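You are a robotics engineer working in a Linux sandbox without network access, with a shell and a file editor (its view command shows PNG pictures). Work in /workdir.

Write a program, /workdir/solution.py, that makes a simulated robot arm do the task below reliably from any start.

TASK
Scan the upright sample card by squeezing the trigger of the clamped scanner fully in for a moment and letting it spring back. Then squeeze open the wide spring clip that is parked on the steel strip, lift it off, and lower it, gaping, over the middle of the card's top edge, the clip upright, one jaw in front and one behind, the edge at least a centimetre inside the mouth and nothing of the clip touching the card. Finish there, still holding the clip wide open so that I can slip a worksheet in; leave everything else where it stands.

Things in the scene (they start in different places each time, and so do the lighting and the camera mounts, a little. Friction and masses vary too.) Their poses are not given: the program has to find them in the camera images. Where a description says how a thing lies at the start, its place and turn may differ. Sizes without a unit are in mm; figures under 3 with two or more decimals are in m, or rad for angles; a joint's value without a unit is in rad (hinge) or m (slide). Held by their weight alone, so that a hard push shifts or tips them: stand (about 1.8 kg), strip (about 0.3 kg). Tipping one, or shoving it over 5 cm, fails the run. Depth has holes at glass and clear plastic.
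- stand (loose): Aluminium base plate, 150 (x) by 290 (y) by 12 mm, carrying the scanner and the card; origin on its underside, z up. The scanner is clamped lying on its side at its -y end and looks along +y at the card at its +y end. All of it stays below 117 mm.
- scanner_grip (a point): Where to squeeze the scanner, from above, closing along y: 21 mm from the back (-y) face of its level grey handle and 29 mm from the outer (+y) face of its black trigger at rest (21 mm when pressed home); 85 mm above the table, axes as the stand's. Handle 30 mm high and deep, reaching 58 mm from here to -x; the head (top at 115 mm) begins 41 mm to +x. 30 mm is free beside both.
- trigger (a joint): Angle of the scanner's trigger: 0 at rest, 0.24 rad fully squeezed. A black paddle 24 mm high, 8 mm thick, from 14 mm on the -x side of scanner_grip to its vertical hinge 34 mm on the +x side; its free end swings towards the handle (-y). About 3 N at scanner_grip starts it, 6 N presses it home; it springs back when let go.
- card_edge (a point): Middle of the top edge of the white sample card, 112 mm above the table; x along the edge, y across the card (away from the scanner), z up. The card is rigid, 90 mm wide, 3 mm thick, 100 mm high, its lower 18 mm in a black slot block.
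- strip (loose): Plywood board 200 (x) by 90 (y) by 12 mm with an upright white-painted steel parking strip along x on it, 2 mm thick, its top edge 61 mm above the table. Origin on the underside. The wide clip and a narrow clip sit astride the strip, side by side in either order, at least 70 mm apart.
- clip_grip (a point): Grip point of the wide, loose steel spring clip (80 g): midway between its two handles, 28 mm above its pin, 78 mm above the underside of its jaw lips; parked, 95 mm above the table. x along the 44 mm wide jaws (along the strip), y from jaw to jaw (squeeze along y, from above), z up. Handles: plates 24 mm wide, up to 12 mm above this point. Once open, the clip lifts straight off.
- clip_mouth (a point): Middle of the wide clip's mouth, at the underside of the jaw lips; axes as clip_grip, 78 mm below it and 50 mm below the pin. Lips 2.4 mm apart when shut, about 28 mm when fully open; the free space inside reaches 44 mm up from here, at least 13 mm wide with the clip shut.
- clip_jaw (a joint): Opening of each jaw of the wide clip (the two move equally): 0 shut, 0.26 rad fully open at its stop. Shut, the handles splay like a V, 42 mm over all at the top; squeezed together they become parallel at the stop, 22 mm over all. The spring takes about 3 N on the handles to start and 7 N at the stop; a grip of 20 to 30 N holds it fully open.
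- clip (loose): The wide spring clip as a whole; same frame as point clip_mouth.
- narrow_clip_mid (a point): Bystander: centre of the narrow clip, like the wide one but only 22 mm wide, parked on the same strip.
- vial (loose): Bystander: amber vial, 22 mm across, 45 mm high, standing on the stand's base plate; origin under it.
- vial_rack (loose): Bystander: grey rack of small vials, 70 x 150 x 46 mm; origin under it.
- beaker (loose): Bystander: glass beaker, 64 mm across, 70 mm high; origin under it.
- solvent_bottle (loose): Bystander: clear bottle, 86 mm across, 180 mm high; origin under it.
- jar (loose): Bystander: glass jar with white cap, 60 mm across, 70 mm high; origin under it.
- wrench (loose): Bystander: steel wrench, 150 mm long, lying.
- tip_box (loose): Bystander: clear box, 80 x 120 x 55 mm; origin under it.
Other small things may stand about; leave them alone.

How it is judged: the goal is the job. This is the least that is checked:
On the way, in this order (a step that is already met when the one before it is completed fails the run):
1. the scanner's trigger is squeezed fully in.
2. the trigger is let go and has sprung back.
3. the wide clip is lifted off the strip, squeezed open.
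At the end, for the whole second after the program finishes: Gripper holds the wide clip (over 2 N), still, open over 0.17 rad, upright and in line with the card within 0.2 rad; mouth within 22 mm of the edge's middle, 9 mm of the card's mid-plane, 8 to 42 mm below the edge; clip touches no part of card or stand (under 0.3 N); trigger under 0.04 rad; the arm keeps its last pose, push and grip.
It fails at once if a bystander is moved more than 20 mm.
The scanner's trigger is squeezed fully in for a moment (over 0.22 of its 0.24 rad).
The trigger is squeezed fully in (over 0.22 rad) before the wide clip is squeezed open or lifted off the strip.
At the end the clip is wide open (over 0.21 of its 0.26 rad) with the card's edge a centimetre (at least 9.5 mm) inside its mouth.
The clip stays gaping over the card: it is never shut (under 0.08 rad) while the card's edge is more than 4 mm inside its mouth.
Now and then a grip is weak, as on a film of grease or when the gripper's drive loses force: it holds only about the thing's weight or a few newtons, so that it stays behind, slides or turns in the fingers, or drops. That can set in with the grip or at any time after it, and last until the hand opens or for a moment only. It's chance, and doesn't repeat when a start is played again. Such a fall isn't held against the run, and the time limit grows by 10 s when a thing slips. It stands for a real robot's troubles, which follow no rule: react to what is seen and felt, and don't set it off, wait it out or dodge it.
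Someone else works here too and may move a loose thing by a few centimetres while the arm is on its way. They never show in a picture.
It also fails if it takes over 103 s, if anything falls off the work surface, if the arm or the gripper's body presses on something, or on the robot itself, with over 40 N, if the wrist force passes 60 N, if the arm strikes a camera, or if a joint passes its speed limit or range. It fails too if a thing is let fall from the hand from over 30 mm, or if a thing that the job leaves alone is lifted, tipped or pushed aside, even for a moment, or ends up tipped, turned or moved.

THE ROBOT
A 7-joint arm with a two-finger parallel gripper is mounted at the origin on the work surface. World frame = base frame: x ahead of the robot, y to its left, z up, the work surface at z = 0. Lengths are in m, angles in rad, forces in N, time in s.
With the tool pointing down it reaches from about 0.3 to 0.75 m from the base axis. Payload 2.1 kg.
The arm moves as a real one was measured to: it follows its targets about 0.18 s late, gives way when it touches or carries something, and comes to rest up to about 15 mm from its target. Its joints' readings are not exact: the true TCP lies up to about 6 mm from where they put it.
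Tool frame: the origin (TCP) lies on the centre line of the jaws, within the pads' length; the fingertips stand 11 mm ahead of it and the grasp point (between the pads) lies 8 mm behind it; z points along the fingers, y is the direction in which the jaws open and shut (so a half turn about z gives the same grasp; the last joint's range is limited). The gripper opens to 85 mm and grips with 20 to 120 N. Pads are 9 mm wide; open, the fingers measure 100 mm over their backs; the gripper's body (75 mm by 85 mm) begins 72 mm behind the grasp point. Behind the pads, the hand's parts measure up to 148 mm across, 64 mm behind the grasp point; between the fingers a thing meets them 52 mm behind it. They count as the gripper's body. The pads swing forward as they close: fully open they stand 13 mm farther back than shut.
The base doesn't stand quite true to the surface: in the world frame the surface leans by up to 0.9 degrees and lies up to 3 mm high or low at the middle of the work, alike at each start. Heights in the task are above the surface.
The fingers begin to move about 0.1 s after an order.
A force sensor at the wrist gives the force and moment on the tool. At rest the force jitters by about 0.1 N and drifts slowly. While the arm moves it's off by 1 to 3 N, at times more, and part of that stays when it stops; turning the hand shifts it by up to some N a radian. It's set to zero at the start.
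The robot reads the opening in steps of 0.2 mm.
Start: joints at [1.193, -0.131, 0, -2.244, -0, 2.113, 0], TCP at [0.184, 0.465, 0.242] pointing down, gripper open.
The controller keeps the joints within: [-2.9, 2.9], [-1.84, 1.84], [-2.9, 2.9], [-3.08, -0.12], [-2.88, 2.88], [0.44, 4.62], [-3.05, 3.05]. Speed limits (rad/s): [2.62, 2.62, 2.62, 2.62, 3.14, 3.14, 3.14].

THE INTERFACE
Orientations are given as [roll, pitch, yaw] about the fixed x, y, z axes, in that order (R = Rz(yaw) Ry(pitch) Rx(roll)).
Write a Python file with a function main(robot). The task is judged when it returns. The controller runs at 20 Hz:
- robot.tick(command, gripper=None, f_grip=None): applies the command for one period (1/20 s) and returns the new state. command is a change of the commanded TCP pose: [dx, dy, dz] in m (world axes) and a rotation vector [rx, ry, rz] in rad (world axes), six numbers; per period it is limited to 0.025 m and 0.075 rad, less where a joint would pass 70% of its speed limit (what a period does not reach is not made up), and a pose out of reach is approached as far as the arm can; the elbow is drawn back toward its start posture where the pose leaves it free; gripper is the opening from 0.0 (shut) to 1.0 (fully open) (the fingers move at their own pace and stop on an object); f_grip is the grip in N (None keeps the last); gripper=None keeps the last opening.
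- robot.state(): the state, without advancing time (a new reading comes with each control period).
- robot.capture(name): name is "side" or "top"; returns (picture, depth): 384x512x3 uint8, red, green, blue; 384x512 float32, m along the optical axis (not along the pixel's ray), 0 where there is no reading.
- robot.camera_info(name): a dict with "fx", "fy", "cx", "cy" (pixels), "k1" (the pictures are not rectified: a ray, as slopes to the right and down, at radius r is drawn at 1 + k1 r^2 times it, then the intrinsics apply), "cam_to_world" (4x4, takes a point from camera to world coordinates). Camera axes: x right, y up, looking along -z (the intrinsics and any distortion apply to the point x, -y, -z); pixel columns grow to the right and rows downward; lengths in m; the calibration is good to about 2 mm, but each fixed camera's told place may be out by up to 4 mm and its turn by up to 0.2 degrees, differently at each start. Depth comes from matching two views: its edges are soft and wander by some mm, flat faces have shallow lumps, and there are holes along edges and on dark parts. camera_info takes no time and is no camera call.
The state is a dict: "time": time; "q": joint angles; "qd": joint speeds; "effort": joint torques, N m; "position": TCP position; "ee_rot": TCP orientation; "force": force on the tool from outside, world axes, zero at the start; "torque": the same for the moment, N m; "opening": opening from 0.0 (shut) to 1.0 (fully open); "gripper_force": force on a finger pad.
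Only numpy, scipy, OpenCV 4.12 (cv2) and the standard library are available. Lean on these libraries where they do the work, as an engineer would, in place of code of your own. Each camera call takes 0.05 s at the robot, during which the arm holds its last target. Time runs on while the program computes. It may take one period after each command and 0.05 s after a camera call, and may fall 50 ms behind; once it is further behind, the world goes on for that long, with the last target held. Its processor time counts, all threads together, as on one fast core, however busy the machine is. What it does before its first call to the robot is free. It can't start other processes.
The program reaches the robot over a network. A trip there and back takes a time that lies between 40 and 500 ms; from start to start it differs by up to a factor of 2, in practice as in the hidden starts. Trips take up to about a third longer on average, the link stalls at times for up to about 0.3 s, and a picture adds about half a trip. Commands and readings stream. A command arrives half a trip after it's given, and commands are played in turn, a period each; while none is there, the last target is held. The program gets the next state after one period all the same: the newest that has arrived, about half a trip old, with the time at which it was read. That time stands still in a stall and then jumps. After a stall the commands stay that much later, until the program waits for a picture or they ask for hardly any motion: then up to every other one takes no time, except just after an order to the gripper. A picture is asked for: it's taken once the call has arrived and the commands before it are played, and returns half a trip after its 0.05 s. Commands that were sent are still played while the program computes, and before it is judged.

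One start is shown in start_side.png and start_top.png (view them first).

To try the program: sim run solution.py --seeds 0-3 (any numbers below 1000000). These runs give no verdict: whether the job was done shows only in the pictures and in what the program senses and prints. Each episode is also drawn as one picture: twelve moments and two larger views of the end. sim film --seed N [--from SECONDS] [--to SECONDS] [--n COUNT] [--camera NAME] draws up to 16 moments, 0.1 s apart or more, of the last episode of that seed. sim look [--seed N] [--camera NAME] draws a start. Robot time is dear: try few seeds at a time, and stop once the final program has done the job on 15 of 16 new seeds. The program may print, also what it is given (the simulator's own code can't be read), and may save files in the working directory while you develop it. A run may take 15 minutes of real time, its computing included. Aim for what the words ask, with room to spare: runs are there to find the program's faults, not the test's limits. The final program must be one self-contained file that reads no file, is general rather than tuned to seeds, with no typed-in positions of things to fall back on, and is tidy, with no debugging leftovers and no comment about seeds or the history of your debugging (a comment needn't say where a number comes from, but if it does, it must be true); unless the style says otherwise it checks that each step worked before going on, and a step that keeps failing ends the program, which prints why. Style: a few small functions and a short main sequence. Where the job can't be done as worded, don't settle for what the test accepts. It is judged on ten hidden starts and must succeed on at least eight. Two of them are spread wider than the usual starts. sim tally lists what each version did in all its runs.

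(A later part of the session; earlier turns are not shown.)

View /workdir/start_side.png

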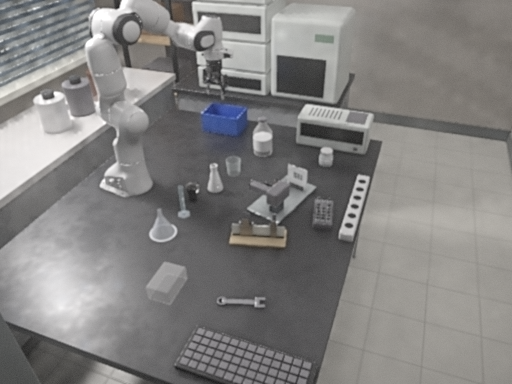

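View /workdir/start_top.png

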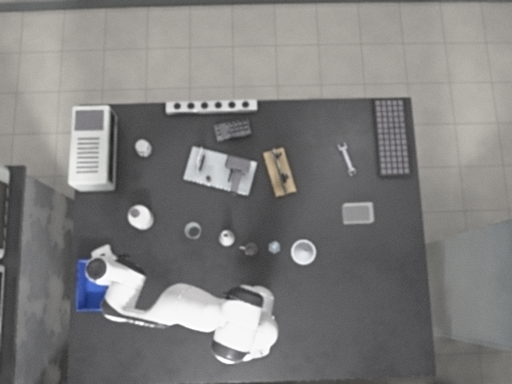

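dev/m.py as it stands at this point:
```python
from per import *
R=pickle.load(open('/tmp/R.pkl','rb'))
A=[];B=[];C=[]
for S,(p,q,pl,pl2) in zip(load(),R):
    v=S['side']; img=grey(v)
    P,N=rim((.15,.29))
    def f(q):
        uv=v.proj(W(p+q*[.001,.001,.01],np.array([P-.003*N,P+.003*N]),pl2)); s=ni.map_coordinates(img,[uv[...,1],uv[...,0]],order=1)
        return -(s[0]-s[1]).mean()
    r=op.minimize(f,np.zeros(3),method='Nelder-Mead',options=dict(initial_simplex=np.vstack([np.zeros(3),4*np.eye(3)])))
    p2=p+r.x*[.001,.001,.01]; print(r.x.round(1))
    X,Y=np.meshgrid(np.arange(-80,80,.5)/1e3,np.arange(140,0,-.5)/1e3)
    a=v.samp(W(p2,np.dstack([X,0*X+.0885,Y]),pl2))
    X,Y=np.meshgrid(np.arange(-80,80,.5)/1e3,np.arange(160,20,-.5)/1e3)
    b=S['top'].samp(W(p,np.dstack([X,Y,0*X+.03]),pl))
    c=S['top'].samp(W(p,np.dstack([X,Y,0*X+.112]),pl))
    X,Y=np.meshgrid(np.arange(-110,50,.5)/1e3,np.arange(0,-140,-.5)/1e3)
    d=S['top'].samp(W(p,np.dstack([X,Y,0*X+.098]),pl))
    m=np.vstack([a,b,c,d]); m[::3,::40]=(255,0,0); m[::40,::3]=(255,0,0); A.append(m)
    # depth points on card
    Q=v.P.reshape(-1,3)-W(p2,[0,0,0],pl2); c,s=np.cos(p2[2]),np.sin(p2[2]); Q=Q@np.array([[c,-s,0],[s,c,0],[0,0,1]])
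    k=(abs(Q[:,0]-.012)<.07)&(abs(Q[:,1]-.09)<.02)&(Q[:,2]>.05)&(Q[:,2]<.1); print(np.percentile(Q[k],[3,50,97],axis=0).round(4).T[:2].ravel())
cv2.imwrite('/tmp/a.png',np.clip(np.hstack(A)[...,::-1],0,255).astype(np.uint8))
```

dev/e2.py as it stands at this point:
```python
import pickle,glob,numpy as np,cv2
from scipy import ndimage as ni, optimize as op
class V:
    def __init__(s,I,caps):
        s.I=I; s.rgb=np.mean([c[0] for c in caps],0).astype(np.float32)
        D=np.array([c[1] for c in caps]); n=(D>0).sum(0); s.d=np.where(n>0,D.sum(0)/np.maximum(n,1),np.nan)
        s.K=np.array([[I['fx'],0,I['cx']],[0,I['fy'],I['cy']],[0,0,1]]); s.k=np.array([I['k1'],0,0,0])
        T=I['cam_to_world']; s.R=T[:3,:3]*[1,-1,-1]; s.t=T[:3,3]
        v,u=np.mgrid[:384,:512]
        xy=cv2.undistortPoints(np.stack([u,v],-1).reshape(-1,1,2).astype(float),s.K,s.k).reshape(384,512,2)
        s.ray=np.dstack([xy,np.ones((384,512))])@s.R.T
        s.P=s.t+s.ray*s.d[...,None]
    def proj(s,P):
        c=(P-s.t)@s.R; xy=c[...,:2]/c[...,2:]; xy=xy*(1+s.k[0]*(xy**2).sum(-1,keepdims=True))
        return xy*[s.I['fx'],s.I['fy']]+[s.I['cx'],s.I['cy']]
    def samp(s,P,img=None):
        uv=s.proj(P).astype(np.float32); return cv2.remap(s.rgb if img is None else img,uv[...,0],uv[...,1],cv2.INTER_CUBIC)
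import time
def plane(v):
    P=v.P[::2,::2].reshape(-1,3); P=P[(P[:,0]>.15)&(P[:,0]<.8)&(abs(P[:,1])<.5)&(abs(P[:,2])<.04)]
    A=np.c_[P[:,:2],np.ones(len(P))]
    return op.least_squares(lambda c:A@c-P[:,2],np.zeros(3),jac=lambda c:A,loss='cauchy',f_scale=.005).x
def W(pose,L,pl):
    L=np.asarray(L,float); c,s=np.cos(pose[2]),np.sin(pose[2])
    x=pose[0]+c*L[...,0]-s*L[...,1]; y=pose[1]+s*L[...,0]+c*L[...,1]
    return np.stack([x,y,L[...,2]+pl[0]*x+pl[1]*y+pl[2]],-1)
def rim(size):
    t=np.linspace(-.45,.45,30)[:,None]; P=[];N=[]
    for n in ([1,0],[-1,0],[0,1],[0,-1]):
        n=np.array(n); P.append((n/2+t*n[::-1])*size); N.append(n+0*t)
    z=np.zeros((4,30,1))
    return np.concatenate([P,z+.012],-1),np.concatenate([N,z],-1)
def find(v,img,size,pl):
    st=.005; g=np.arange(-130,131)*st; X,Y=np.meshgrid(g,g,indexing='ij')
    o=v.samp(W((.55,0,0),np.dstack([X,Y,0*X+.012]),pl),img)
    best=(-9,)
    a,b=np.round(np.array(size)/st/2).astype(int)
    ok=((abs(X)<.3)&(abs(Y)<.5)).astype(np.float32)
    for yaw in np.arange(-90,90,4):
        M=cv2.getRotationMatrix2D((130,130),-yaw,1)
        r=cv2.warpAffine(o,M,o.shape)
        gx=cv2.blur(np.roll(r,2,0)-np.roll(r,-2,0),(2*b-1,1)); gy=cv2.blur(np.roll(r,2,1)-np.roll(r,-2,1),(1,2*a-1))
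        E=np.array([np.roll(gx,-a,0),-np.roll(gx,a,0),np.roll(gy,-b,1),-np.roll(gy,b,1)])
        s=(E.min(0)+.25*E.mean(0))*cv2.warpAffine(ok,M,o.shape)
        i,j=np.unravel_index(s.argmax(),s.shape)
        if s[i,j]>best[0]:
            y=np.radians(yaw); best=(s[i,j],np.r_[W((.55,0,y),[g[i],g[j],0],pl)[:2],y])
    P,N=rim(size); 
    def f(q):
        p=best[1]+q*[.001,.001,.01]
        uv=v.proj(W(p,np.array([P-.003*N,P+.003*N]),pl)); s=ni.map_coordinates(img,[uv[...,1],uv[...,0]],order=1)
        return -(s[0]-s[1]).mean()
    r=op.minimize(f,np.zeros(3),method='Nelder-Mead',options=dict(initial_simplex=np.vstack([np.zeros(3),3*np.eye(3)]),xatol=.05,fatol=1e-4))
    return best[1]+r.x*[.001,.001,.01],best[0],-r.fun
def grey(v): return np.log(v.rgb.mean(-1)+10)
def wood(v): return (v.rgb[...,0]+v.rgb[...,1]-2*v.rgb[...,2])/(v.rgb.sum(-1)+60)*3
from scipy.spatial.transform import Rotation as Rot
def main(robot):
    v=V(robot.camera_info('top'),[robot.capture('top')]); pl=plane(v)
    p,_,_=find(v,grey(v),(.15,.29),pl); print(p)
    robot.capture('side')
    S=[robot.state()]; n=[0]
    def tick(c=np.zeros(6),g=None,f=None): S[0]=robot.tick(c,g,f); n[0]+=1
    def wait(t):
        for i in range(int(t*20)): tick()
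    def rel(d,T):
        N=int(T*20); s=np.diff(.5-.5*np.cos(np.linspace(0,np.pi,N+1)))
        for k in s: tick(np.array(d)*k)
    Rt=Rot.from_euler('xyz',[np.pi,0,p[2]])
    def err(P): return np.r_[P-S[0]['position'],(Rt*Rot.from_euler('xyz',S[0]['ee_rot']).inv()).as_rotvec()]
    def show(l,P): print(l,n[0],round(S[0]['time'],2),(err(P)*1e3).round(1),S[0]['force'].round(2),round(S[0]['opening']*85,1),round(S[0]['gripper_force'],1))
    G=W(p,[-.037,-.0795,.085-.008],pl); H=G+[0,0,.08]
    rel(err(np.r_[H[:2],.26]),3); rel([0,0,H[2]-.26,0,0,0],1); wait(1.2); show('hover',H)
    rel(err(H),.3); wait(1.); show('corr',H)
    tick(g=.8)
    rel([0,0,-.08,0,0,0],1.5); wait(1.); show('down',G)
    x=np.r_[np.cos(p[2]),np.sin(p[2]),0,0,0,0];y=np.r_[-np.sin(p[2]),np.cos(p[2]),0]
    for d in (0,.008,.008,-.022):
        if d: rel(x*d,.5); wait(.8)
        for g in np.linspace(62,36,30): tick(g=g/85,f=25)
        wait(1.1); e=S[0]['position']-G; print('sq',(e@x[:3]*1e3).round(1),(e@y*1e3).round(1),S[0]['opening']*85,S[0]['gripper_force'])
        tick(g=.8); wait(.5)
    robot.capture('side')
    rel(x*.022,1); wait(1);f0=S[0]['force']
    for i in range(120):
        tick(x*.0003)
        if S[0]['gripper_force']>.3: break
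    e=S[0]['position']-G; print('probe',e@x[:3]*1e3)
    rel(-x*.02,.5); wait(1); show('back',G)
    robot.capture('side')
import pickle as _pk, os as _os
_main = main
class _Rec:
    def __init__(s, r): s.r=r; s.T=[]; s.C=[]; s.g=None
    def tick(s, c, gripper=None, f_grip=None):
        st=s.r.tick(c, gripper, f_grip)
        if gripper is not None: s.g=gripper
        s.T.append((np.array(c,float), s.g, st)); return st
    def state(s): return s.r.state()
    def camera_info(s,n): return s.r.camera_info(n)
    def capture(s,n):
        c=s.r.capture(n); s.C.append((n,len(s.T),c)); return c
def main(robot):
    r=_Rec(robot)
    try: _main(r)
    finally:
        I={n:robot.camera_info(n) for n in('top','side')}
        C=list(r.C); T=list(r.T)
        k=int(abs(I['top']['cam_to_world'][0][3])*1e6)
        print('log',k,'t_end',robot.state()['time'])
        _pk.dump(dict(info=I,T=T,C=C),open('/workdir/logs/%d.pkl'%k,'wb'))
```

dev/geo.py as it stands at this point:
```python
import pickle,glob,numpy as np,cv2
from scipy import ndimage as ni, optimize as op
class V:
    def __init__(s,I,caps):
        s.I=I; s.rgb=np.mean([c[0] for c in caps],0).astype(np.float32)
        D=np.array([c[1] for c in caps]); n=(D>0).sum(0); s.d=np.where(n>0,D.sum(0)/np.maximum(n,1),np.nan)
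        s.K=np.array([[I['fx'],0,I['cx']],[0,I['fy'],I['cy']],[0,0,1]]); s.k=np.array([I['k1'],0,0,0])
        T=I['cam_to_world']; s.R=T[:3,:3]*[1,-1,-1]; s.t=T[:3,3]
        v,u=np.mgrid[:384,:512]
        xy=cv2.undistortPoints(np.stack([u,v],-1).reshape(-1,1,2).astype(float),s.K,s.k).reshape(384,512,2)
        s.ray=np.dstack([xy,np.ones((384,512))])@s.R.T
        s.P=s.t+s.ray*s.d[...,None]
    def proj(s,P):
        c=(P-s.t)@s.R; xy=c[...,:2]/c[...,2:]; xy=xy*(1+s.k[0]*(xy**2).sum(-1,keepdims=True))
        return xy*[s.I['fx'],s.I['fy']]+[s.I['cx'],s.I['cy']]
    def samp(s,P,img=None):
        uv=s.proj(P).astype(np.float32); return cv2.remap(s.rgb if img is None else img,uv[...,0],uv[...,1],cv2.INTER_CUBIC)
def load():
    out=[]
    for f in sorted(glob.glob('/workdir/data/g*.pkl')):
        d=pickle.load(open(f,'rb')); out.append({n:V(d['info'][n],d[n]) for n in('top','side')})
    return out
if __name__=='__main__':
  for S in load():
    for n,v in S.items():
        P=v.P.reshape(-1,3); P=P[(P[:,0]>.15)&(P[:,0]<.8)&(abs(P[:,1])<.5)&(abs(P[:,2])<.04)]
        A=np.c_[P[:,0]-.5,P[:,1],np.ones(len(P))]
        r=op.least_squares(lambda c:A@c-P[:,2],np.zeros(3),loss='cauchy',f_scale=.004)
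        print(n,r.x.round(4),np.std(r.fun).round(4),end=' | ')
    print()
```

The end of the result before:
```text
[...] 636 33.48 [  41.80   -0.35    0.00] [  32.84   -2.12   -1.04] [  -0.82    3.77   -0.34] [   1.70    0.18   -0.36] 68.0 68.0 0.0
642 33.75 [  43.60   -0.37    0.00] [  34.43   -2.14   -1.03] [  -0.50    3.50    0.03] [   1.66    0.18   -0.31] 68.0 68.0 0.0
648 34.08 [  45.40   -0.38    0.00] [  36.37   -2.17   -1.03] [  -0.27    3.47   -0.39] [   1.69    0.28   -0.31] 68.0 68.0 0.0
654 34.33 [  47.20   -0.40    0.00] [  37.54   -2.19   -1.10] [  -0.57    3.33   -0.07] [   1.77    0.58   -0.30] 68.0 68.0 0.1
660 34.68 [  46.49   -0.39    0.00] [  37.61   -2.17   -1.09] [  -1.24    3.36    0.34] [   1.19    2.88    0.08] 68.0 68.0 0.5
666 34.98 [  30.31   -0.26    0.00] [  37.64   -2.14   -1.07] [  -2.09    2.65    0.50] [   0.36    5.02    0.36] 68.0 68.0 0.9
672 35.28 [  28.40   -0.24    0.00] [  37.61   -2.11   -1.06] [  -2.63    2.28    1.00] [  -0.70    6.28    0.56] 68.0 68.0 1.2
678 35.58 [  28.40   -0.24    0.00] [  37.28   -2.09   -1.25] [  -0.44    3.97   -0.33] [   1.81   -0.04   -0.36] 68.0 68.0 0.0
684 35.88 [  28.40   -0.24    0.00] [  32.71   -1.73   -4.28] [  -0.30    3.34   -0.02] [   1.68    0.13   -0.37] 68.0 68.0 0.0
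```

```bash
cd /workdir; python3 - <<'E'
import pickle,cv2,numpy as np
d=pickle.load(open('logs/100969.pkl','rb'))
C=[c for c in d['C'] if c[0]=='side']
cv2.imwrite('/tmp/a.png',np.hstack([cv2.resize(c[2][0][110:220,210:320,::-1],None,fx=5,fy=5,interpolation=2) for c in C]))
s=open('dev/e2.py').read()
s=s.replace("    tick(g=.8)\n    rel([0,0,-.08","    rel([0,0,-.08")
a=s.index("    for d in (0,.008"); b=s.index("import pickle as _pk")
s=s[:a]+'''    for g in np.linspace(66,36,40): tick(g=g/85,f=25)
    wait(1.1); P1=S[0]['position']; e=P1-G; print('sq',(e@x[:3]*1e3).round(1),(e@y*1e3).round(1),S[0]['opening']*85,S[0]['gripper_force'])
    tick(g=1); wait(.6); rel([0,0,.06,0,0,0],1); wait(1)
    Rt=Rot.from_euler('xyz',[np.pi,0,p[2]+np.pi/2]); H=P1+x[:3]*.066+y*.043+[0,0,.07]
    rel(err(H),2); wait(1); rel(err(H),.3); wait(1); rel([0,0,-.04,0,0,0],1); wait(1); show('head',H)
    for g in np.linspace(70,36,50): tick(g=g/85,f=20)
    wait(1.1); e=S[0]['position']-P1; w=S[0]['opening']*85; print('head',e*1e3@x[:3],w,S[0]['gripper_force'],'head begins',e*1e3@x[:3]-w/2); show('head',H)
    robot.capture('side')
'''+s[b:]
open('dev/e3.py','w').write(s)
E
sim run dev/e3.py --seeds 0,4
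```

View /tmp/a.png

```text
seed 0: ran (27.98 s)
  peaks (forces smoothed over 0.04 s; joint_speed as a share of its limit): {'wrist_N': 6.74, 'joint_speed': 0.35}
  printed:
    [ 0.48579818 -0.15374886 -0.29762465]
    hover 104 6.36 [ -0.1   2.3  -1.9  15.7 -17.   15. ] [ 4.46 -5.78 -0.43] 84.9 0.0
    corr 130 7.65 [-0.9  0.5 -0.4 -1.3 -1.7 -0.2] [ 4.52 -5.92 -0.14] 84.9 0.0
    down 180 10.15 [-0.3 -0.8 -0.8 -4.3  1.3 -1.8] [ 4.36 -5.96 -0.05] 84.9 0.0
    sq 0.8 -3.7 42.083957845433254 25.568871293216944
    head 421 22.15 [ -1.8  -0.9  38.4  -8.7 -18.1  -2. ] [-0.69  0.52 -0.02] 84.9 0.0
    head 65.84899067273834 48.61422716627634 20.59673935174942 head begins 41.54187708960016
    head 493 25.8 [ -0.1  -0.8  38.4  -8.7 -23.3  -1.8] [-4.46  1.25  4.51] 48.6 20.6
    log 115683 t_end 26.4917
seed 4: ran (27.79 s, 0.07 s of it while the program computed)
  peaks (forces smoothed over 0.04 s; joint_speed as a share of its limit): {'wrist_N': 8.55, 'joint_speed': 0.35}
  printed:
    [ 0.48997553 -0.07922396 -0.25701278]
    hover 104 6.22 [ -0.5   2.5  -1.8  17.1 -14.3  15. ] [0.88 3.88 0.22] 84.9 0.0
    corr 130 7.58 [-0.9  0.4 -0.5 -1.2 -1.7  0. ] [ 0.75  3.68 -0.06] 84.9 0.0
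    down 180 10.07 [-0.2 -0.9 -0.7 -4.1  0.7 -2. ] [ 0.69  3.41 -0.07] 84.9 0.0
    sq 0.6 0.2 40.39092505854801 24.48634597749333
    head 421 22.12 [ -1.7  -1.6  38.3  -5.6 -19.4  -3.4] [ 0.53 -0.16  0.14] 84.9 0.0
    head 69.01225414858868 48.856088992974236 20.46180546283722 head begins 44.58420965210156
    head 493 25.71 [ -3.4  -1.1  37.6  -3.5 -13.8  -3.5] [-2.23  0.37  4.8 ] 48.9 20.5
    log 101675 t_end 26.2833
seed 0 drawn, picture: /workdir/pics/film_11_0.png
seed 4 drawn, picture: /workdir/pics/film_11_4.png
2 run
```

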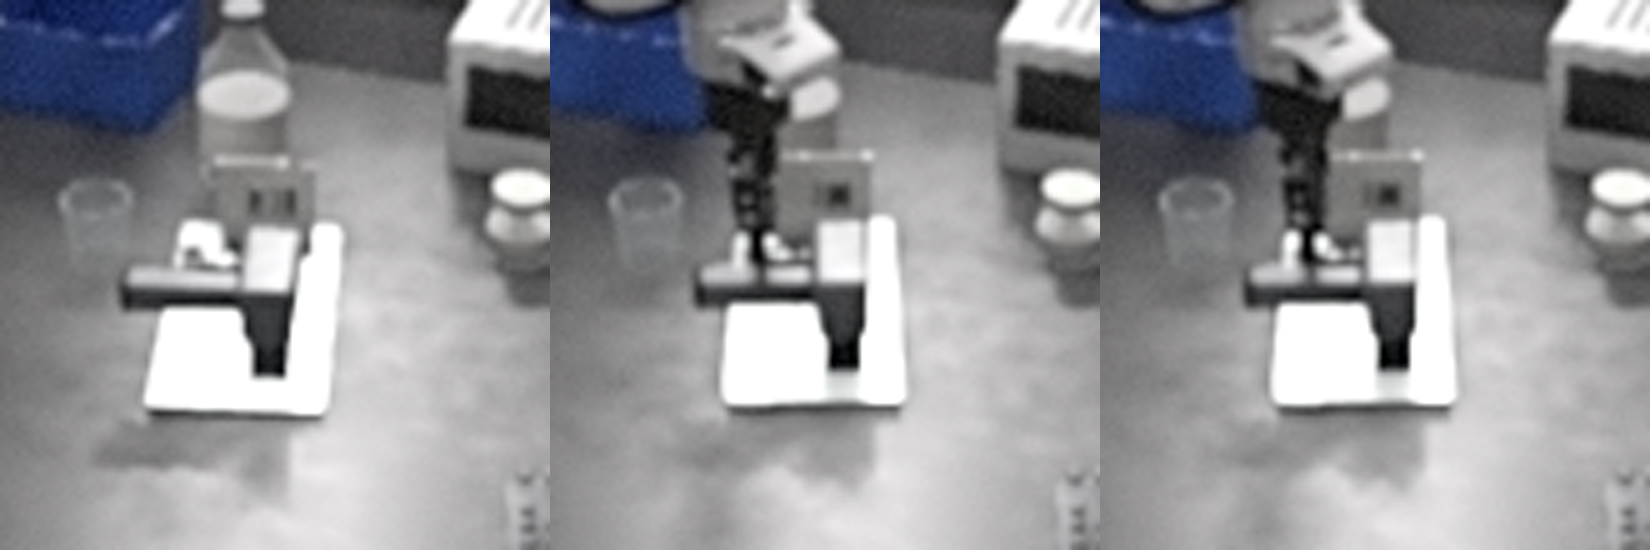

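```bash
cd /workdir; cat > solution.py <<'E'
"""Scan the sample card, then hold the wide clip gaping over its top edge.

The top camera finds the stand and the clip. The arm is soft and centres itself
on the scanner while squeezing it, which tells how far camera and arm disagree.
The side camera, which the arm does not block, checks that a thing is still in
its place before the hand goes down to it.
"""
from itertools import product

import cv2
import numpy as np
from scipy import ndimage, optimize
from scipy.spatial.transform import Rotation

# The things, each in its own frame (m).
PLATE, BOARD, DECK = (0.150, 0.290), (0.200, 0.090), 0.012
SCANNER_GRIP = np.array([-0.037, -0.0795, 0.085])
SCANNER_HEAD = np.array([0.028, -0.072, 0.115])
CARD_EDGE = np.array([0.012, 0.090, 0.112])
STAND_BOX = ((-0.075, 0.075), (-0.145, 0.145), (0.0, 0.115))
STRIP_BOX = ((-0.100, 0.100), (-0.045, 0.045), (0.0, 0.065))
CLIP_GRIP_HEIGHT, CLIP_LENGTH = 0.095, 0.078
TRIGGER_HOME, TRIGGER_SLOPE = 0.0418, 0.21  # opening when pressed home, its change along x
CLIP_WIDE_OPEN = 0.022

# The robot.
PERIOD, LAG = 0.05, 0.9                     # LAG: from an order until its effect is reported
STROKE, GRIP = 0.085, 30.0
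PAD_CENTRE = 0.004                          # this far behind the TCP, the pads meet a grip point
TRAVEL_HEIGHT, HOVER = 0.25, 0.055
BITE = 0.023                                # depth of the card's edge inside the mouth
UP = np.array([0.0, 0.0, 1.0])
TRIES = 4


class Failed(Exception):
    """The job cannot go on."""


# ---------------------------------------------------------------- seeing

class Picture:
    """One capture with its camera model."""

    def __init__(self, robot, name):
        info = robot.camera_info(name)
        rgb, self.depth = robot.capture(name)
        self.rgb = rgb.astype(np.float32)
        self.grey = np.log(self.rgb.mean(axis=2) + 10)
        self.matrix = np.array([[info["fx"], 0, info["cx"]], [0, info["fy"], info["cy"]], [0, 0, 1]])
        self.k1 = info["k1"]
        to_world = np.asarray(info["cam_to_world"])
        self.axes, self.origin = to_world[:3, :3] * [1, -1, -1], to_world[:3, 3]

    def project(self, points):
        """Column and row at which world points are drawn."""
        local = (points - self.origin) @ self.axes
        slopes = local[..., :2] / local[..., 2:]
        slopes = slopes * (1 + self.k1 * (slopes ** 2).sum(axis=-1, keepdims=True))
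        return slopes * self.matrix.diagonal()[:2] + self.matrix[:2, 2]

    def sample(self, image, points):
        pixels = self.project(points)
        return ndimage.map_coordinates(image, [pixels[..., 1], pixels[..., 0]], order=1, mode="nearest")

    def cloud(self, step=1):
        """World points of the pixels that have a depth."""
        rows, cols = np.array(np.nonzero(self.depth[::step, ::step])) * step
        pixels = np.stack([cols, rows], axis=-1).astype(float)[:, None]
        slopes = cv2.undistortPoints(pixels, self.matrix, np.array([self.k1, 0, 0, 0]))[:, 0]
        rays = np.c_[slopes, np.ones(len(slopes))] @ self.axes.T
        return self.origin + rays * self.depth[rows, cols, None]


class Frame:
    """Place and turn of a thing on the table z = a x + b y + c."""

    def __init__(self, pose, table):
        self.pose, self.table, self.yaw = np.asarray(pose, float), table, pose[2]
        self.axes = Rotation.from_euler("z", self.yaw).as_matrix()

    def __call__(self, local):
        world = np.asarray(local) @ self.axes.T + [*self.pose[:2], 0]
        world[..., 2] += world[..., :2] @ self.table[:2] + self.table[2]
        return world


def grid(xs, ys, z):
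    x, y = np.meshgrid(xs, ys, indexing="ij")
    return np.dstack([x, y, np.full_like(x, z)])


def find_table(picture):
    points = picture.cloud(step=4)
    x, y, z = points.T
    points = points[(x > 0.15) & (x < 0.8) & (abs(y) < 0.5) & (abs(z) < 0.04)]
    basis = np.c_[points[:, :2], np.ones(len(points))]
    return optimize.least_squares(lambda plane: basis @ plane - points[:, 2], np.zeros(3),
                                  jac=lambda plane: basis, loss="cauchy", f_scale=0.005).x


def search_rectangle(top, table, image, size):
    """Rough pose of the rectangle within reach that stands out best on all four sides."""
    step, half = 0.005, 120
    ticks = np.arange(-half, half + 1) * step
    centre = (0.55, 0.0)
    plan = top.sample(image, Frame((*centre, 0), table)(grid(ticks, ticks, DECK)))
    a, b = np.round(np.array(size) / step / 2).astype(int)
    best, pose = -np.inf, None
    for degrees in range(-90, 90, 4):
        turned = cv2.warpAffine(plan, cv2.getRotationMatrix2D((half, half), -degrees, 1), plan.shape,
                                borderMode=cv2.BORDER_REPLICATE)
        along_x = cv2.blur(cv2.Sobel(turned, -1, 0, 1), (2 * b - 1, 1))
        along_y = cv2.blur(cv2.Sobel(turned, -1, 1, 0), (1, 2 * a - 1))
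        sides = np.array([np.roll(along_x, a, 0), -np.roll(along_x, -a, 0),
                          np.roll(along_y, b, 1), -np.roll(along_y, -b, 1)])
        score = sides.min(axis=0) + 0.25 * sides.mean(axis=0)
        i, j = np.unravel_index(score.argmax(), score.shape)
        if score[i, j] > best:
            best, yaw = score[i, j], np.radians(degrees)
            pose = np.r_[Frame((*centre, yaw), table)([ticks[i], ticks[j], 0])[:2], yaw]
    return pose


def fit_rectangle(top, table, pose, size, name):
    """Frame of a bright rectangle, fitted to its edges from a rough pose."""
    normals = np.array([[1, 0, 0], [-1, 0, 0], [0, 1, 0], [0, -1, 0]])[:, None]
    along = np.linspace(-0.45, 0.45, 30)[:, None] * normals[..., [1, 0, 2]]
    rim = (normals / 2 + along) * [*size, 0] + DECK * UP

    def contrast(pose, reach):
        inner, outer = top.sample(top.grey, Frame(pose, table)([rim - reach * normals, rim + reach * normals]))
        return (inner - outer).mean(axis=1)

    for reach in (0.006, 0.003):
        simplex = pose + np.vstack([np.zeros(3), np.diag([reach, reach, 8 * reach])])
        pose = optimize.minimize(lambda p: -contrast(p, reach).mean(), pose, method="Nelder-Mead",
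                                 options={"initial_simplex": simplex, "xatol": 2e-4}).x
    if contrast(pose, 0.004).min() < 0.05:
        raise Failed(f"the {name} is not clearly seen")
    return Frame(pose, table)


def find_stand(top, table):
    rough = search_rectangle(top, table, top.grey, PLATE)
    frame = fit_rectangle(top, table, rough, PLATE, "stand")
    points = top.cloud(step=2)

    def head_points(frame):
        return np.count_nonzero(np.linalg.norm(points - frame(SCANNER_HEAD), axis=1) < 0.03)

    frame = max(frame, Frame(frame.pose + [0, 0, np.pi], table), key=head_points)
    if head_points(frame) < 8:
        raise Failed("no scanner is seen on the stand")
    return frame


def find_strip(top, table):
    red, green, blue = np.moveaxis(top.rgb, 2, 0)
    yellowness = (red + green - 2 * blue) / (red + green + blue + 60)
    return fit_rectangle(top, table, search_rectangle(top, table, yellowness, BOARD), BOARD, "strip")


def find_wide_clip(top, strip):
    """Grip point of the wide clip in the strip's frame: the larger of two dark blobs."""
    xs = np.arange(-0.085, 0.0851, 0.001)
    points = strip(grid(xs, np.linspace(-0.014, 0.014, 15), 0.088))
    brightness = top.sample(top.rgb.mean(axis=2), points).mean(axis=1)
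    darkness = np.clip(1 - brightness / np.percentile(brightness, 60), 0, None)
    peak = ndimage.uniform_filter1d(darkness, 28, mode="constant").argmax()
    blob = (abs(xs - xs[peak]) < 0.025) * np.clip(darkness - 0.4 * darkness[peak], 0, None)
    if darkness[peak] < 0.15:
        raise Failed("the wide clip is not seen on the strip")
    return np.array([np.average(xs, weights=blob), 0, CLIP_GRIP_HEIGHT])


def edge_directions(picture):
    gradient = np.dstack([cv2.Sobel(picture.grey, -1, 1, 0), cv2.Sobel(picture.grey, -1, 0, 1)])
    return gradient / np.sqrt((gradient ** 2).sum(axis=2, keepdims=True) + 0.25)


def in_place(before, now, frame, box):
    """Whether the edges inside a box are where they were in an earlier picture."""
    margin = 16
    outline = cv2.convexHull(before.project(frame(list(product(*box)))).round().astype(np.int32))
    mask = cv2.dilate(cv2.fillConvexPoly(np.zeros(before.grey.shape, np.uint8), outline, 1), None)
    x, y, w, h = cv2.boundingRect(mask)
    template = (edge_directions(before) * mask[..., None])[y:y + h, x:x + w]
    scene = np.pad(edge_directions(now), ((margin, margin), (margin, margin), (0, 0)))
    match = cv2.matchTemplate(scene[y:y + h + 2 * margin, x:x + w + 2 * margin], template, cv2.TM_CCORR)
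    _, peak, _, where = cv2.minMaxLoc(match / (template ** 2).sum())
    print("match", round(peak, 2), np.subtract(where, margin))  #DEV
    return peak > 0.4 and np.hypot(*np.subtract(where, margin)) < 1.2


class Scene:
    """What the cameras last told about the things."""

    def __init__(self, robot):
        self.robot = robot
        self.offset = np.zeros(3)           # from the top camera's coordinates to the arm's

    def look(self, with_clip=True):
        for attempt in range(TRIES):
            self.side = Picture(self.robot, "side")
            top = Picture(self.robot, "top")
            table = find_table(top)
            try:
                self.stand = find_stand(top, table)
                if with_clip:
                    self.strip = find_strip(top, table)
                    self.clip = find_wide_clip(top, self.strip)
                    print("seen", self.stand.pose.round(4), self.strip.pose.round(4), self.clip.round(4))  #DEV
                return
            except Failed:
                if attempt == TRIES - 1:
                    raise

    def unmoved(self, frame, box):
        return in_place(self.side, Picture(self.robot, "side"), frame, box)


# ---------------------------------------------------------------- moving

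class Arm:
    """Moves with the tool pointing down; every move starts and ends at rest."""

    def __init__(self, robot):
        self.robot = robot
        self.state = robot.state()
        self.lookout = (np.r_[self.position[:2], TRAVEL_HEIGHT], self.state["ee_rot"][2])

    @property
    def position(self):
        return np.array(self.state["position"])

    @property
    def opening(self):
        return self.state["opening"] * STROKE

    def tick(self, command=(0,) * 6, opening=None):
        self.state = self.robot.tick(command, None if opening is None else opening / STROKE, GRIP)

    def wait(self, seconds):
        for _ in range(round(seconds / PERIOD)):
            self.tick()

    def rest(self):
        self.wait(LAG)
        for _ in range(20):
            if np.abs(self.state["qd"]).max() < 0.01:
                break
            self.tick()

    def error(self, target, yaw):
        turn = Rotation.from_euler("xyz", [np.pi, 0, yaw]) * Rotation.from_euler("xyz", self.state["ee_rot"]).inv()
        return np.r_[target - self.position, turn.as_rotvec()]

    def glide(self, change, speed=0.3, max_push=np.inf):
        """Stream a smooth change of pose. False if something pushed back from below."""
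        seconds = 0.25 + max(np.linalg.norm(change[:3]) / speed, np.linalg.norm(change[3:]) / 0.7)
        progress = (1 - np.cos(np.linspace(0, np.pi, int(seconds / PERIOD) + 2))) / 2
        unloaded = self.state["force"][2]
        for share in np.diff(progress):
            self.tick(change * share)
            if self.state["force"][2] - unloaded > max_push:
                return False
        return True

    def settle(self, target, yaw, tolerance=0.002):
        """Take out what friction leaves of the way to a pose."""
        for _ in range(3):
            error = self.error(target, yaw)
            if np.linalg.norm(error[:3]) < tolerance and np.linalg.norm(error[3:]) < 0.02:
                break
            self.glide(error)
            self.rest()
        print("settled", round(self.state["time"], 1), (self.error(target, yaw) * 1e3).round(1))  #DEV

    def travel(self, target, yaw, height):
        """Go up to a height, across, and down to the target."""
        change = self.error(target, yaw)
        rise = max(height - self.position[2], 0)
        if rise > 0.005:
            self.glide(np.r_[rise * UP, 0, 0, 0], speed=0.15)
            change[2] -= rise
        drop = min(change[2], 0)
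        self.glide(change - np.r_[drop * UP, 0, 0, 0])
        if drop < 0:
            self.glide(np.r_[drop * UP, 0, 0, 0], speed=0.15)
        self.rest()

    def descend(self, target, yaw):
        """Go down gently. False, and back up, if something is in the way."""
        start, unloaded = self.position, self.state["force"][2]
        free = self.glide(self.error(target, yaw), speed=0.04, max_push=4.0)
        if free:
            self.rest()
            free = self.state["force"][2] - unloaded < 4.0
        if not free:
            self.glide(np.r_[0.03 * UP, 0, 0, 0])
            self.rest()
            self.settle(start, yaw, tolerance=0.01)
        return free

    def squeeze(self, start, end):
        """Close slowly between two openings, so that the arm has time to centre itself."""
        for opening in np.arange(start, end, -0.0008):
            self.tick(opening=opening)
        self.wait(LAG + 0.2)
        print("squeezed", round(self.state["time"], 1), round(self.opening * 1e3, 1), self.state["gripper_force"])  #DEV

    def release(self):
        self.tick(opening=STROKE)
        self.wait(LAG + 0.2)
        if self.opening < 0.065:
            self.wait(LAG)
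        if self.opening < 0.065:
            raise Failed("the gripper does not open")


def tool_yaw(frame):
    """Of the two tool turns that close along a frame's y, the one nearer straight ahead."""
    return (frame.yaw + np.pi / 2) % np.pi - np.pi / 2


# ---------------------------------------------------------------- the job

def look_again(arm, scene, with_clip=True):
    arm.travel(*arm.lookout, TRAVEL_HEIGHT)
    scene.look(with_clip)


def reach(arm, scene, frame, box, point, height):
    """Bring the TCP down to a point of a thing. False if the thing is no longer there."""
    target, yaw = frame(point) + scene.offset, tool_yaw(frame)
    arm.travel(target + HOVER * UP, yaw, height)
    arm.settle(target + HOVER * UP, yaw, tolerance=0.003)
    if not (scene.unmoved(frame, box) and arm.descend(target, yaw)):
        return False
    arm.settle(target, yaw)
    return scene.unmoved(frame, box)


def scan(arm, scene):
    """Press the trigger home, let it go, and learn the offset between camera and arm."""
    for _ in range(TRIES):
        if not reach(arm, scene, scene.stand, STAND_BOX, SCANNER_GRIP - PAD_CENTRE * UP, TRAVEL_HEIGHT):
            look_again(arm, scene)
            continue
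        for _ in range(TRIES):
            arm.squeeze(0.068, 0.034)
            pressed = abs(arm.opening - TRIGGER_HOME) < 0.004 and arm.state["gripper_force"] > GRIP / 2
            along = (arm.opening - TRIGGER_HOME) / TRIGGER_SLOPE
            offset = arm.position - scene.stand(SCANNER_GRIP + [along, 0, 0])
            arm.release()
            if pressed:
                scene.offset = offset * [1, 1, 0]
                print("offset", (offset * 1e3).round(1))  #DEV
                return
    raise Failed("the trigger could not be pressed home")


def holds_clip_open(arm):
    return abs(arm.opening - CLIP_WIDE_OPEN) < 0.002 and arm.state["gripper_force"] > 10


def take_clip(arm, scene):
    for _ in range(TRIES):
        if not reach(arm, scene, scene.strip, STRIP_BOX, scene.clip - PAD_CENTRE * UP, 0.2):
            look_again(arm, scene)
            continue
        for _ in range(TRIES):
            arm.squeeze(0.052, 0.012)
            if holds_clip_open(arm):
                return
            arm.release()
    raise Failed("the clip could not be squeezed open")


def lower_over_card(arm, scene):
    for _ in range(TRIES):
        point = CARD_EDGE + (CLIP_LENGTH - BITE - PAD_CENTRE) * UP
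        if reach(arm, scene, scene.stand, STAND_BOX, point, 0.225):
            return
        look_again(arm, scene, with_clip=False)
    raise Failed("the clip could not be lowered over the card")


def main(robot):
    arm, scene = Arm(robot), Scene(robot)
    try:
        scene.look()
        scan(arm, scene)
        take_clip(arm, scene)
        lower_over_card(arm, scene)
        print("end", arm.opening, arm.state["gripper_force"])  #DEV
    except Failed as reason:
        print("Stopped:", reason)
E
cat > dev/off.py <<'E'
import sys,glob,pickle,time,numpy as np,cv2
sys.path.insert(0,'/workdir'); import solution as S
class Fake:
    def __init__(s,I,c): s.I=I; s.c=c
    def camera_info(s,n): return s.I[n]
    def capture(s,n): return s.c[n]
def starts():
    for f in sorted(glob.glob('/workdir/data/g*.pkl')):
        d=pickle.load(open(f,'rb'))
        for k in range(min(2,len(d['top']))): yield f,Fake(d['info'],{n:d[n][k] for n in('top','side')})
if __name__=='__main__':
  for f,r in starts():
    t=time.time(); sc=S.Scene(r); sc.look(); print(f[-12:],round(time.time()-t,2))
E
python3 dev/off.py; cat > dev/run.sh <<'E'
cd /workdir; cat solution.py dev/rec.py > dev/logged.py; sim run dev/logged.py --seeds $1
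E
```

```text
seen [ 0.4861 -0.1537 -0.299 ] [0.4866 0.277  0.6551] [-0.0376  0.      0.095 ]
g0_11568.pkl 0.42
seen [ 0.4859 -0.1539 -0.2966] [0.4863 0.277  0.6531] [-0.0376  0.      0.095 ]
g0_11568.pkl 0.38
seen [0.4579 0.2733 0.2704] [ 0.6207 -0.2237  0.065 ] [0.0549 0.     0.095 ]
g1_10096.pkl 0.37
seen [0.4576 0.2732 0.2693] [ 0.6206 -0.2234  0.069 ] [0.0549 0.     0.095 ]
g1_10096.pkl 0.34
seen [ 0.4402 -0.1363 -0.2485] [ 0.5475  0.1177 -0.8145] [0.0536 0.     0.095 ]
g2_11068.pkl 0.33
seen [ 0.4403 -0.1363 -0.2486] [ 0.5476  0.1177 -0.8132] [0.0535 0.     0.095 ]
g2_11068.pkl 0.34
seen [ 0.4898 -0.0796 -0.2587] [ 0.4689  0.2123 -0.2101] [0.0524 0.     0.095 ]
g3_10167.pkl 0.36
seen [ 0.4901 -0.0793 -0.2577] [ 0.4687  0.2122 -0.21  ] [0.0527 0.     0.095 ]
g3_10167.pkl 0.33
seen [0.5022 0.1729 0.0463] [ 0.464  -0.1799 -0.4287] [-0.0563  0.      0.095 ]
g4_12396.pkl 0.28
seen [0.5023 0.1733 0.0407] [ 0.4641 -0.1799 -0.4291] [-0.0563  0.      0.095 ]
g4_12396.pkl 0.29
seen [ 0.6059  0.1465 -0.1218] [ 0.6528 -0.2505 -0.3748] [-0.0359  0.      0.095 ]
g5_10976.pkl 0.36
seen [ 0.6062  0.1465 -0.123 ] [ 0.6528 -0.2506 -0.3773] [-0.0358  0.      0.095 ]
g5_10976.pkl 0.32
```

```bash
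cd /workdir; sh dev/run.sh 0-3
```

```text
seed 0: ran (57.4 s, 0.05 s of it while the program computed)
  peaks (forces smoothed over 0.04 s; joint_speed as a share of its limit): {'wrist_N': 7.5, 'joint_speed': 0.31}
  printed:
    seen [ 0.4861 -0.1538 -0.2991] [0.4864 0.2769 0.655 ] [-0.0376  0.      0.095 ]
    settled 9.3 [-1.3  0.6 -0.3 -1.6 -1.7 -0.3]
    match 0.94 [0 0]
    settled 14.8 [ 1.  -1.3 -0.3 -3.5  2.9 -0.4]
    match 0.9 [0 0]
    squeezed 18.7 41.4 29.25797749310732
    offset [ 0.3 -4.1 -2.5]
    settled 29.8 [-2.  -1.2 -0.3 -2.   3.2 -0. ]
    match 0.97 [0 0]
    settled 36.8 [1.6 1.2 0.4 1.4 1.5 0.8]
    match 0.94 [0 0]
    squeezed 41.0 20.1 29.1427481174469
    settled 48.3 [-1.3  1.7  0.1  8.5  7.3 -2. ]
    match 0.91 [0 0]
    settled 55.2 [-0.4 -0.3  0.1 -0.1  1.5  5.5]
    match 0.86 [0 0]
    end 0.019832669789227167 29.269785583019257
    log 115683 t_end 55.9
seed 1: ran (67.75 s, 0.06 s of it while the program computed)
  peaks (forces smoothed over 0.04 s; joint_speed as a share of its limit): {'wrist_N': 7.58, 'joint_speed': 0.37}
  printed:
    seen [0.4577 0.2733 0.2694] [ 0.6208 -0.2235  0.0694] [0.0548 0.     0.095 ]
    settled 8.0 [-1.7 -1.3  0.3  2.9 -1.1 14.6]
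    match 0.89 [0 0]
    settled 14.6 [ 2.3  0.3  0.4 -3.7 -0.8 -0.6]
    match 0.83 [0 0]
    squeezed 18.4 40.6 29.473507180809975
    offset [ 7.3 -3.3 -2.9]
    settled 28.4 [-0.5  0.1  0.1 -0.4 -0.3 -0.1]
    match 0.96 [0 0]
    settled 35.1 [-1.4  0.4  0.5  2.3  6.5 -0.2]
    match 0.88 [0 0]
    squeezed 39.2 21.8 27.895131202712946
    settled 47.3 [-1.6  0.8  0.5  5.5  4.7 -4.3]
    match 0.85 [ 1 -1]
    settled 60.3 [ 0.4 -0.9  1.4 -8.7  3.4  1.2]
    match 0.96 [0 0]
    settled 65.7 [-0.1 -1.7  0.5 -1.9 -0.7 -1.1]
    match 0.91 [0 0]
    end 0.020800117096018738 28.57966510589904
    log 100969 t_end 66.3
seed 2: ran (55.79 s, 0.14 s of it while the program computed)
  peaks (forces smoothed over 0.04 s; joint_speed as a share of its limit): {'wrist_N': 7.35, 'joint_speed': 0.44}
  printed:
    seen [ 0.4403 -0.1362 -0.2476] [ 0.5478  0.1177 -0.8163] [0.0533 0.     0.095 ]
    settled 9.0 [ 0.5 -0.3 -0.2 -1.6 -2.3 -0.4]
    match 0.93 [0 0]
    settled 13.2 [-0.4 -0.3  1.  -1.9 -0.4 -1.1]
    match 0.9 [0 0]
    squeezed 17.0 43.1 29.846061822026968
    offset [-6.2 -1.6 -3.9]
    settled 27.1 [-0.7 -0.1  0.9  0.6 10.8  8.3]
    match 0.95 [0 0]
    settled 31.5 [-0.  -0.7 -0.2 -0.4 -0.7 10.8]
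    match 0.86 [0 0]
    squeezed 35.6 19.8 29.22452072592705
    squeezed 40.4 21.8 28.207776364126858
    settled 47.0 [-1.7  0.2  1.8 -0.9 -3.7 -0.2]
    match 0.87 [0 0]
    settled 53.8 [-1.5  1.1  0.6  5.1  6.3 -1.3]
    match 0.85 [0 0]
    end 0.021525702576112415 27.769037008427375
    log 110688 t_end 54.3333
seed 3: ran (57.8 s, 0.12 s of it while the program computed)
  peaks (forces smoothed over 0.04 s; joint_speed as a share of its limit): {'wrist_N': 9.71, 'joint_speed': 0.21}
  printed:
    seen [0.5024 0.1732 0.0433] [ 0.4641 -0.1799 -0.4261] [-0.0564  0.      0.095 ]
    settled 8.7 [-1.8 -0.5  0.2  0.5 -2.4  3.4]
    match 0.94 [0 0]
    settled 16.0 [ 2.1 -0.2  0.4 -3.9 -0.  -0.6]
    match 0.88 [0 0]
    squeezed 20.0 40.4 29.798409417271614
    offset [ 5.4  1.6 -3. ]
    settled 29.8 [-1.2  0.4  2.  -1.4 -2.9 -0.1]
    match 0.97 [0 0]
    settled 36.7 [-1.3  0.2  0.6  0.6  6.6 -0.8]
    match 0.94 [0 0]
    squeezed 41.0 20.1 29.18088897770133
    settled 48.3 [-0.5 -0.8 -0.3 -7.   2.8 -6.6]
    match 0.89 [0 0]
    settled 55.5 [-0.2  0.4  0.4  2.4  1.1 -0.2]
    match 0.87 [0 0]
    end 0.02007453161592506 29.06598719766407
    log 123967 t_end 56.25
seed 0 drawn, picture: /workdir/pics/film_15_0.png
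seed 1 drawn, picture: /workdir/pics/film_15_1.png
seed 2 drawn, picture: /workdir/pics/film_15_2.png
seed 3 drawn, picture: /workdir/pics/film_15_3.png
4 run
```

```bash
cd /workdir; cat > dev/zoom.py <<'E'
import sys,pickle,numpy as np,cv2
sys.path.insert(0,'/workdir/dev'); from off import *
rows=[]; N=int(sys.argv[1])
for k in sys.argv[2:]:
    d=pickle.load(open('/workdir/logs/%s.pkl'%k,'rb')); row=[]
    for n,i,c in d['C']:
        if n!='side' or i==0: continue
        p=S.Picture(Fake(d['info'],{n:c}),n); st=d['T'][i-1][2]
        u,v=p.project(st['position']-[0,0,.05]).astype(int)
        im=cv2.resize(np.pad(c[0],((50,50),(50,50),(0,0)))[v+50-36:v+50+36,u+50-32:u+50+32,::-1],None,fx=5,fy=5,interpolation=2)
        cv2.putText(im,'%s %.1f'%(k,st['time']),(2,14),0,.5,(0,255,255)); row.append(im)
    row=row[-N:]; row+=[np.zeros((360,320,3),np.uint8)]*(N-len(row)); rows.append(np.hstack(row))
cv2.imwrite('/tmp/z.png',np.vstack(rows))
E
python3 dev/zoom.py 6 115683 100969 110688 123967
python3 - <<'E'
import sys; sys.path.insert(0,'/workdir/dev'); from off import *
d=pickle.load(open('/workdir/logs/100969.pkl','rb'))
for n,i,c in d['C']:
    if n=='top':
        p=S.Picture(Fake(d['info'],{n:c}),n); t=S.find_table(p); print(S.find_stand(p,t).pose,S.find_strip(p,t).pose)
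E
```

View /tmp/z.png

```text
[0.45767012 0.27331088 0.26943372] [ 0.62076861 -0.22348333  0.06938252]
[0.45792085 0.28198906 0.24894889] [ 0.62087997 -0.22309917  0.07402547]
```

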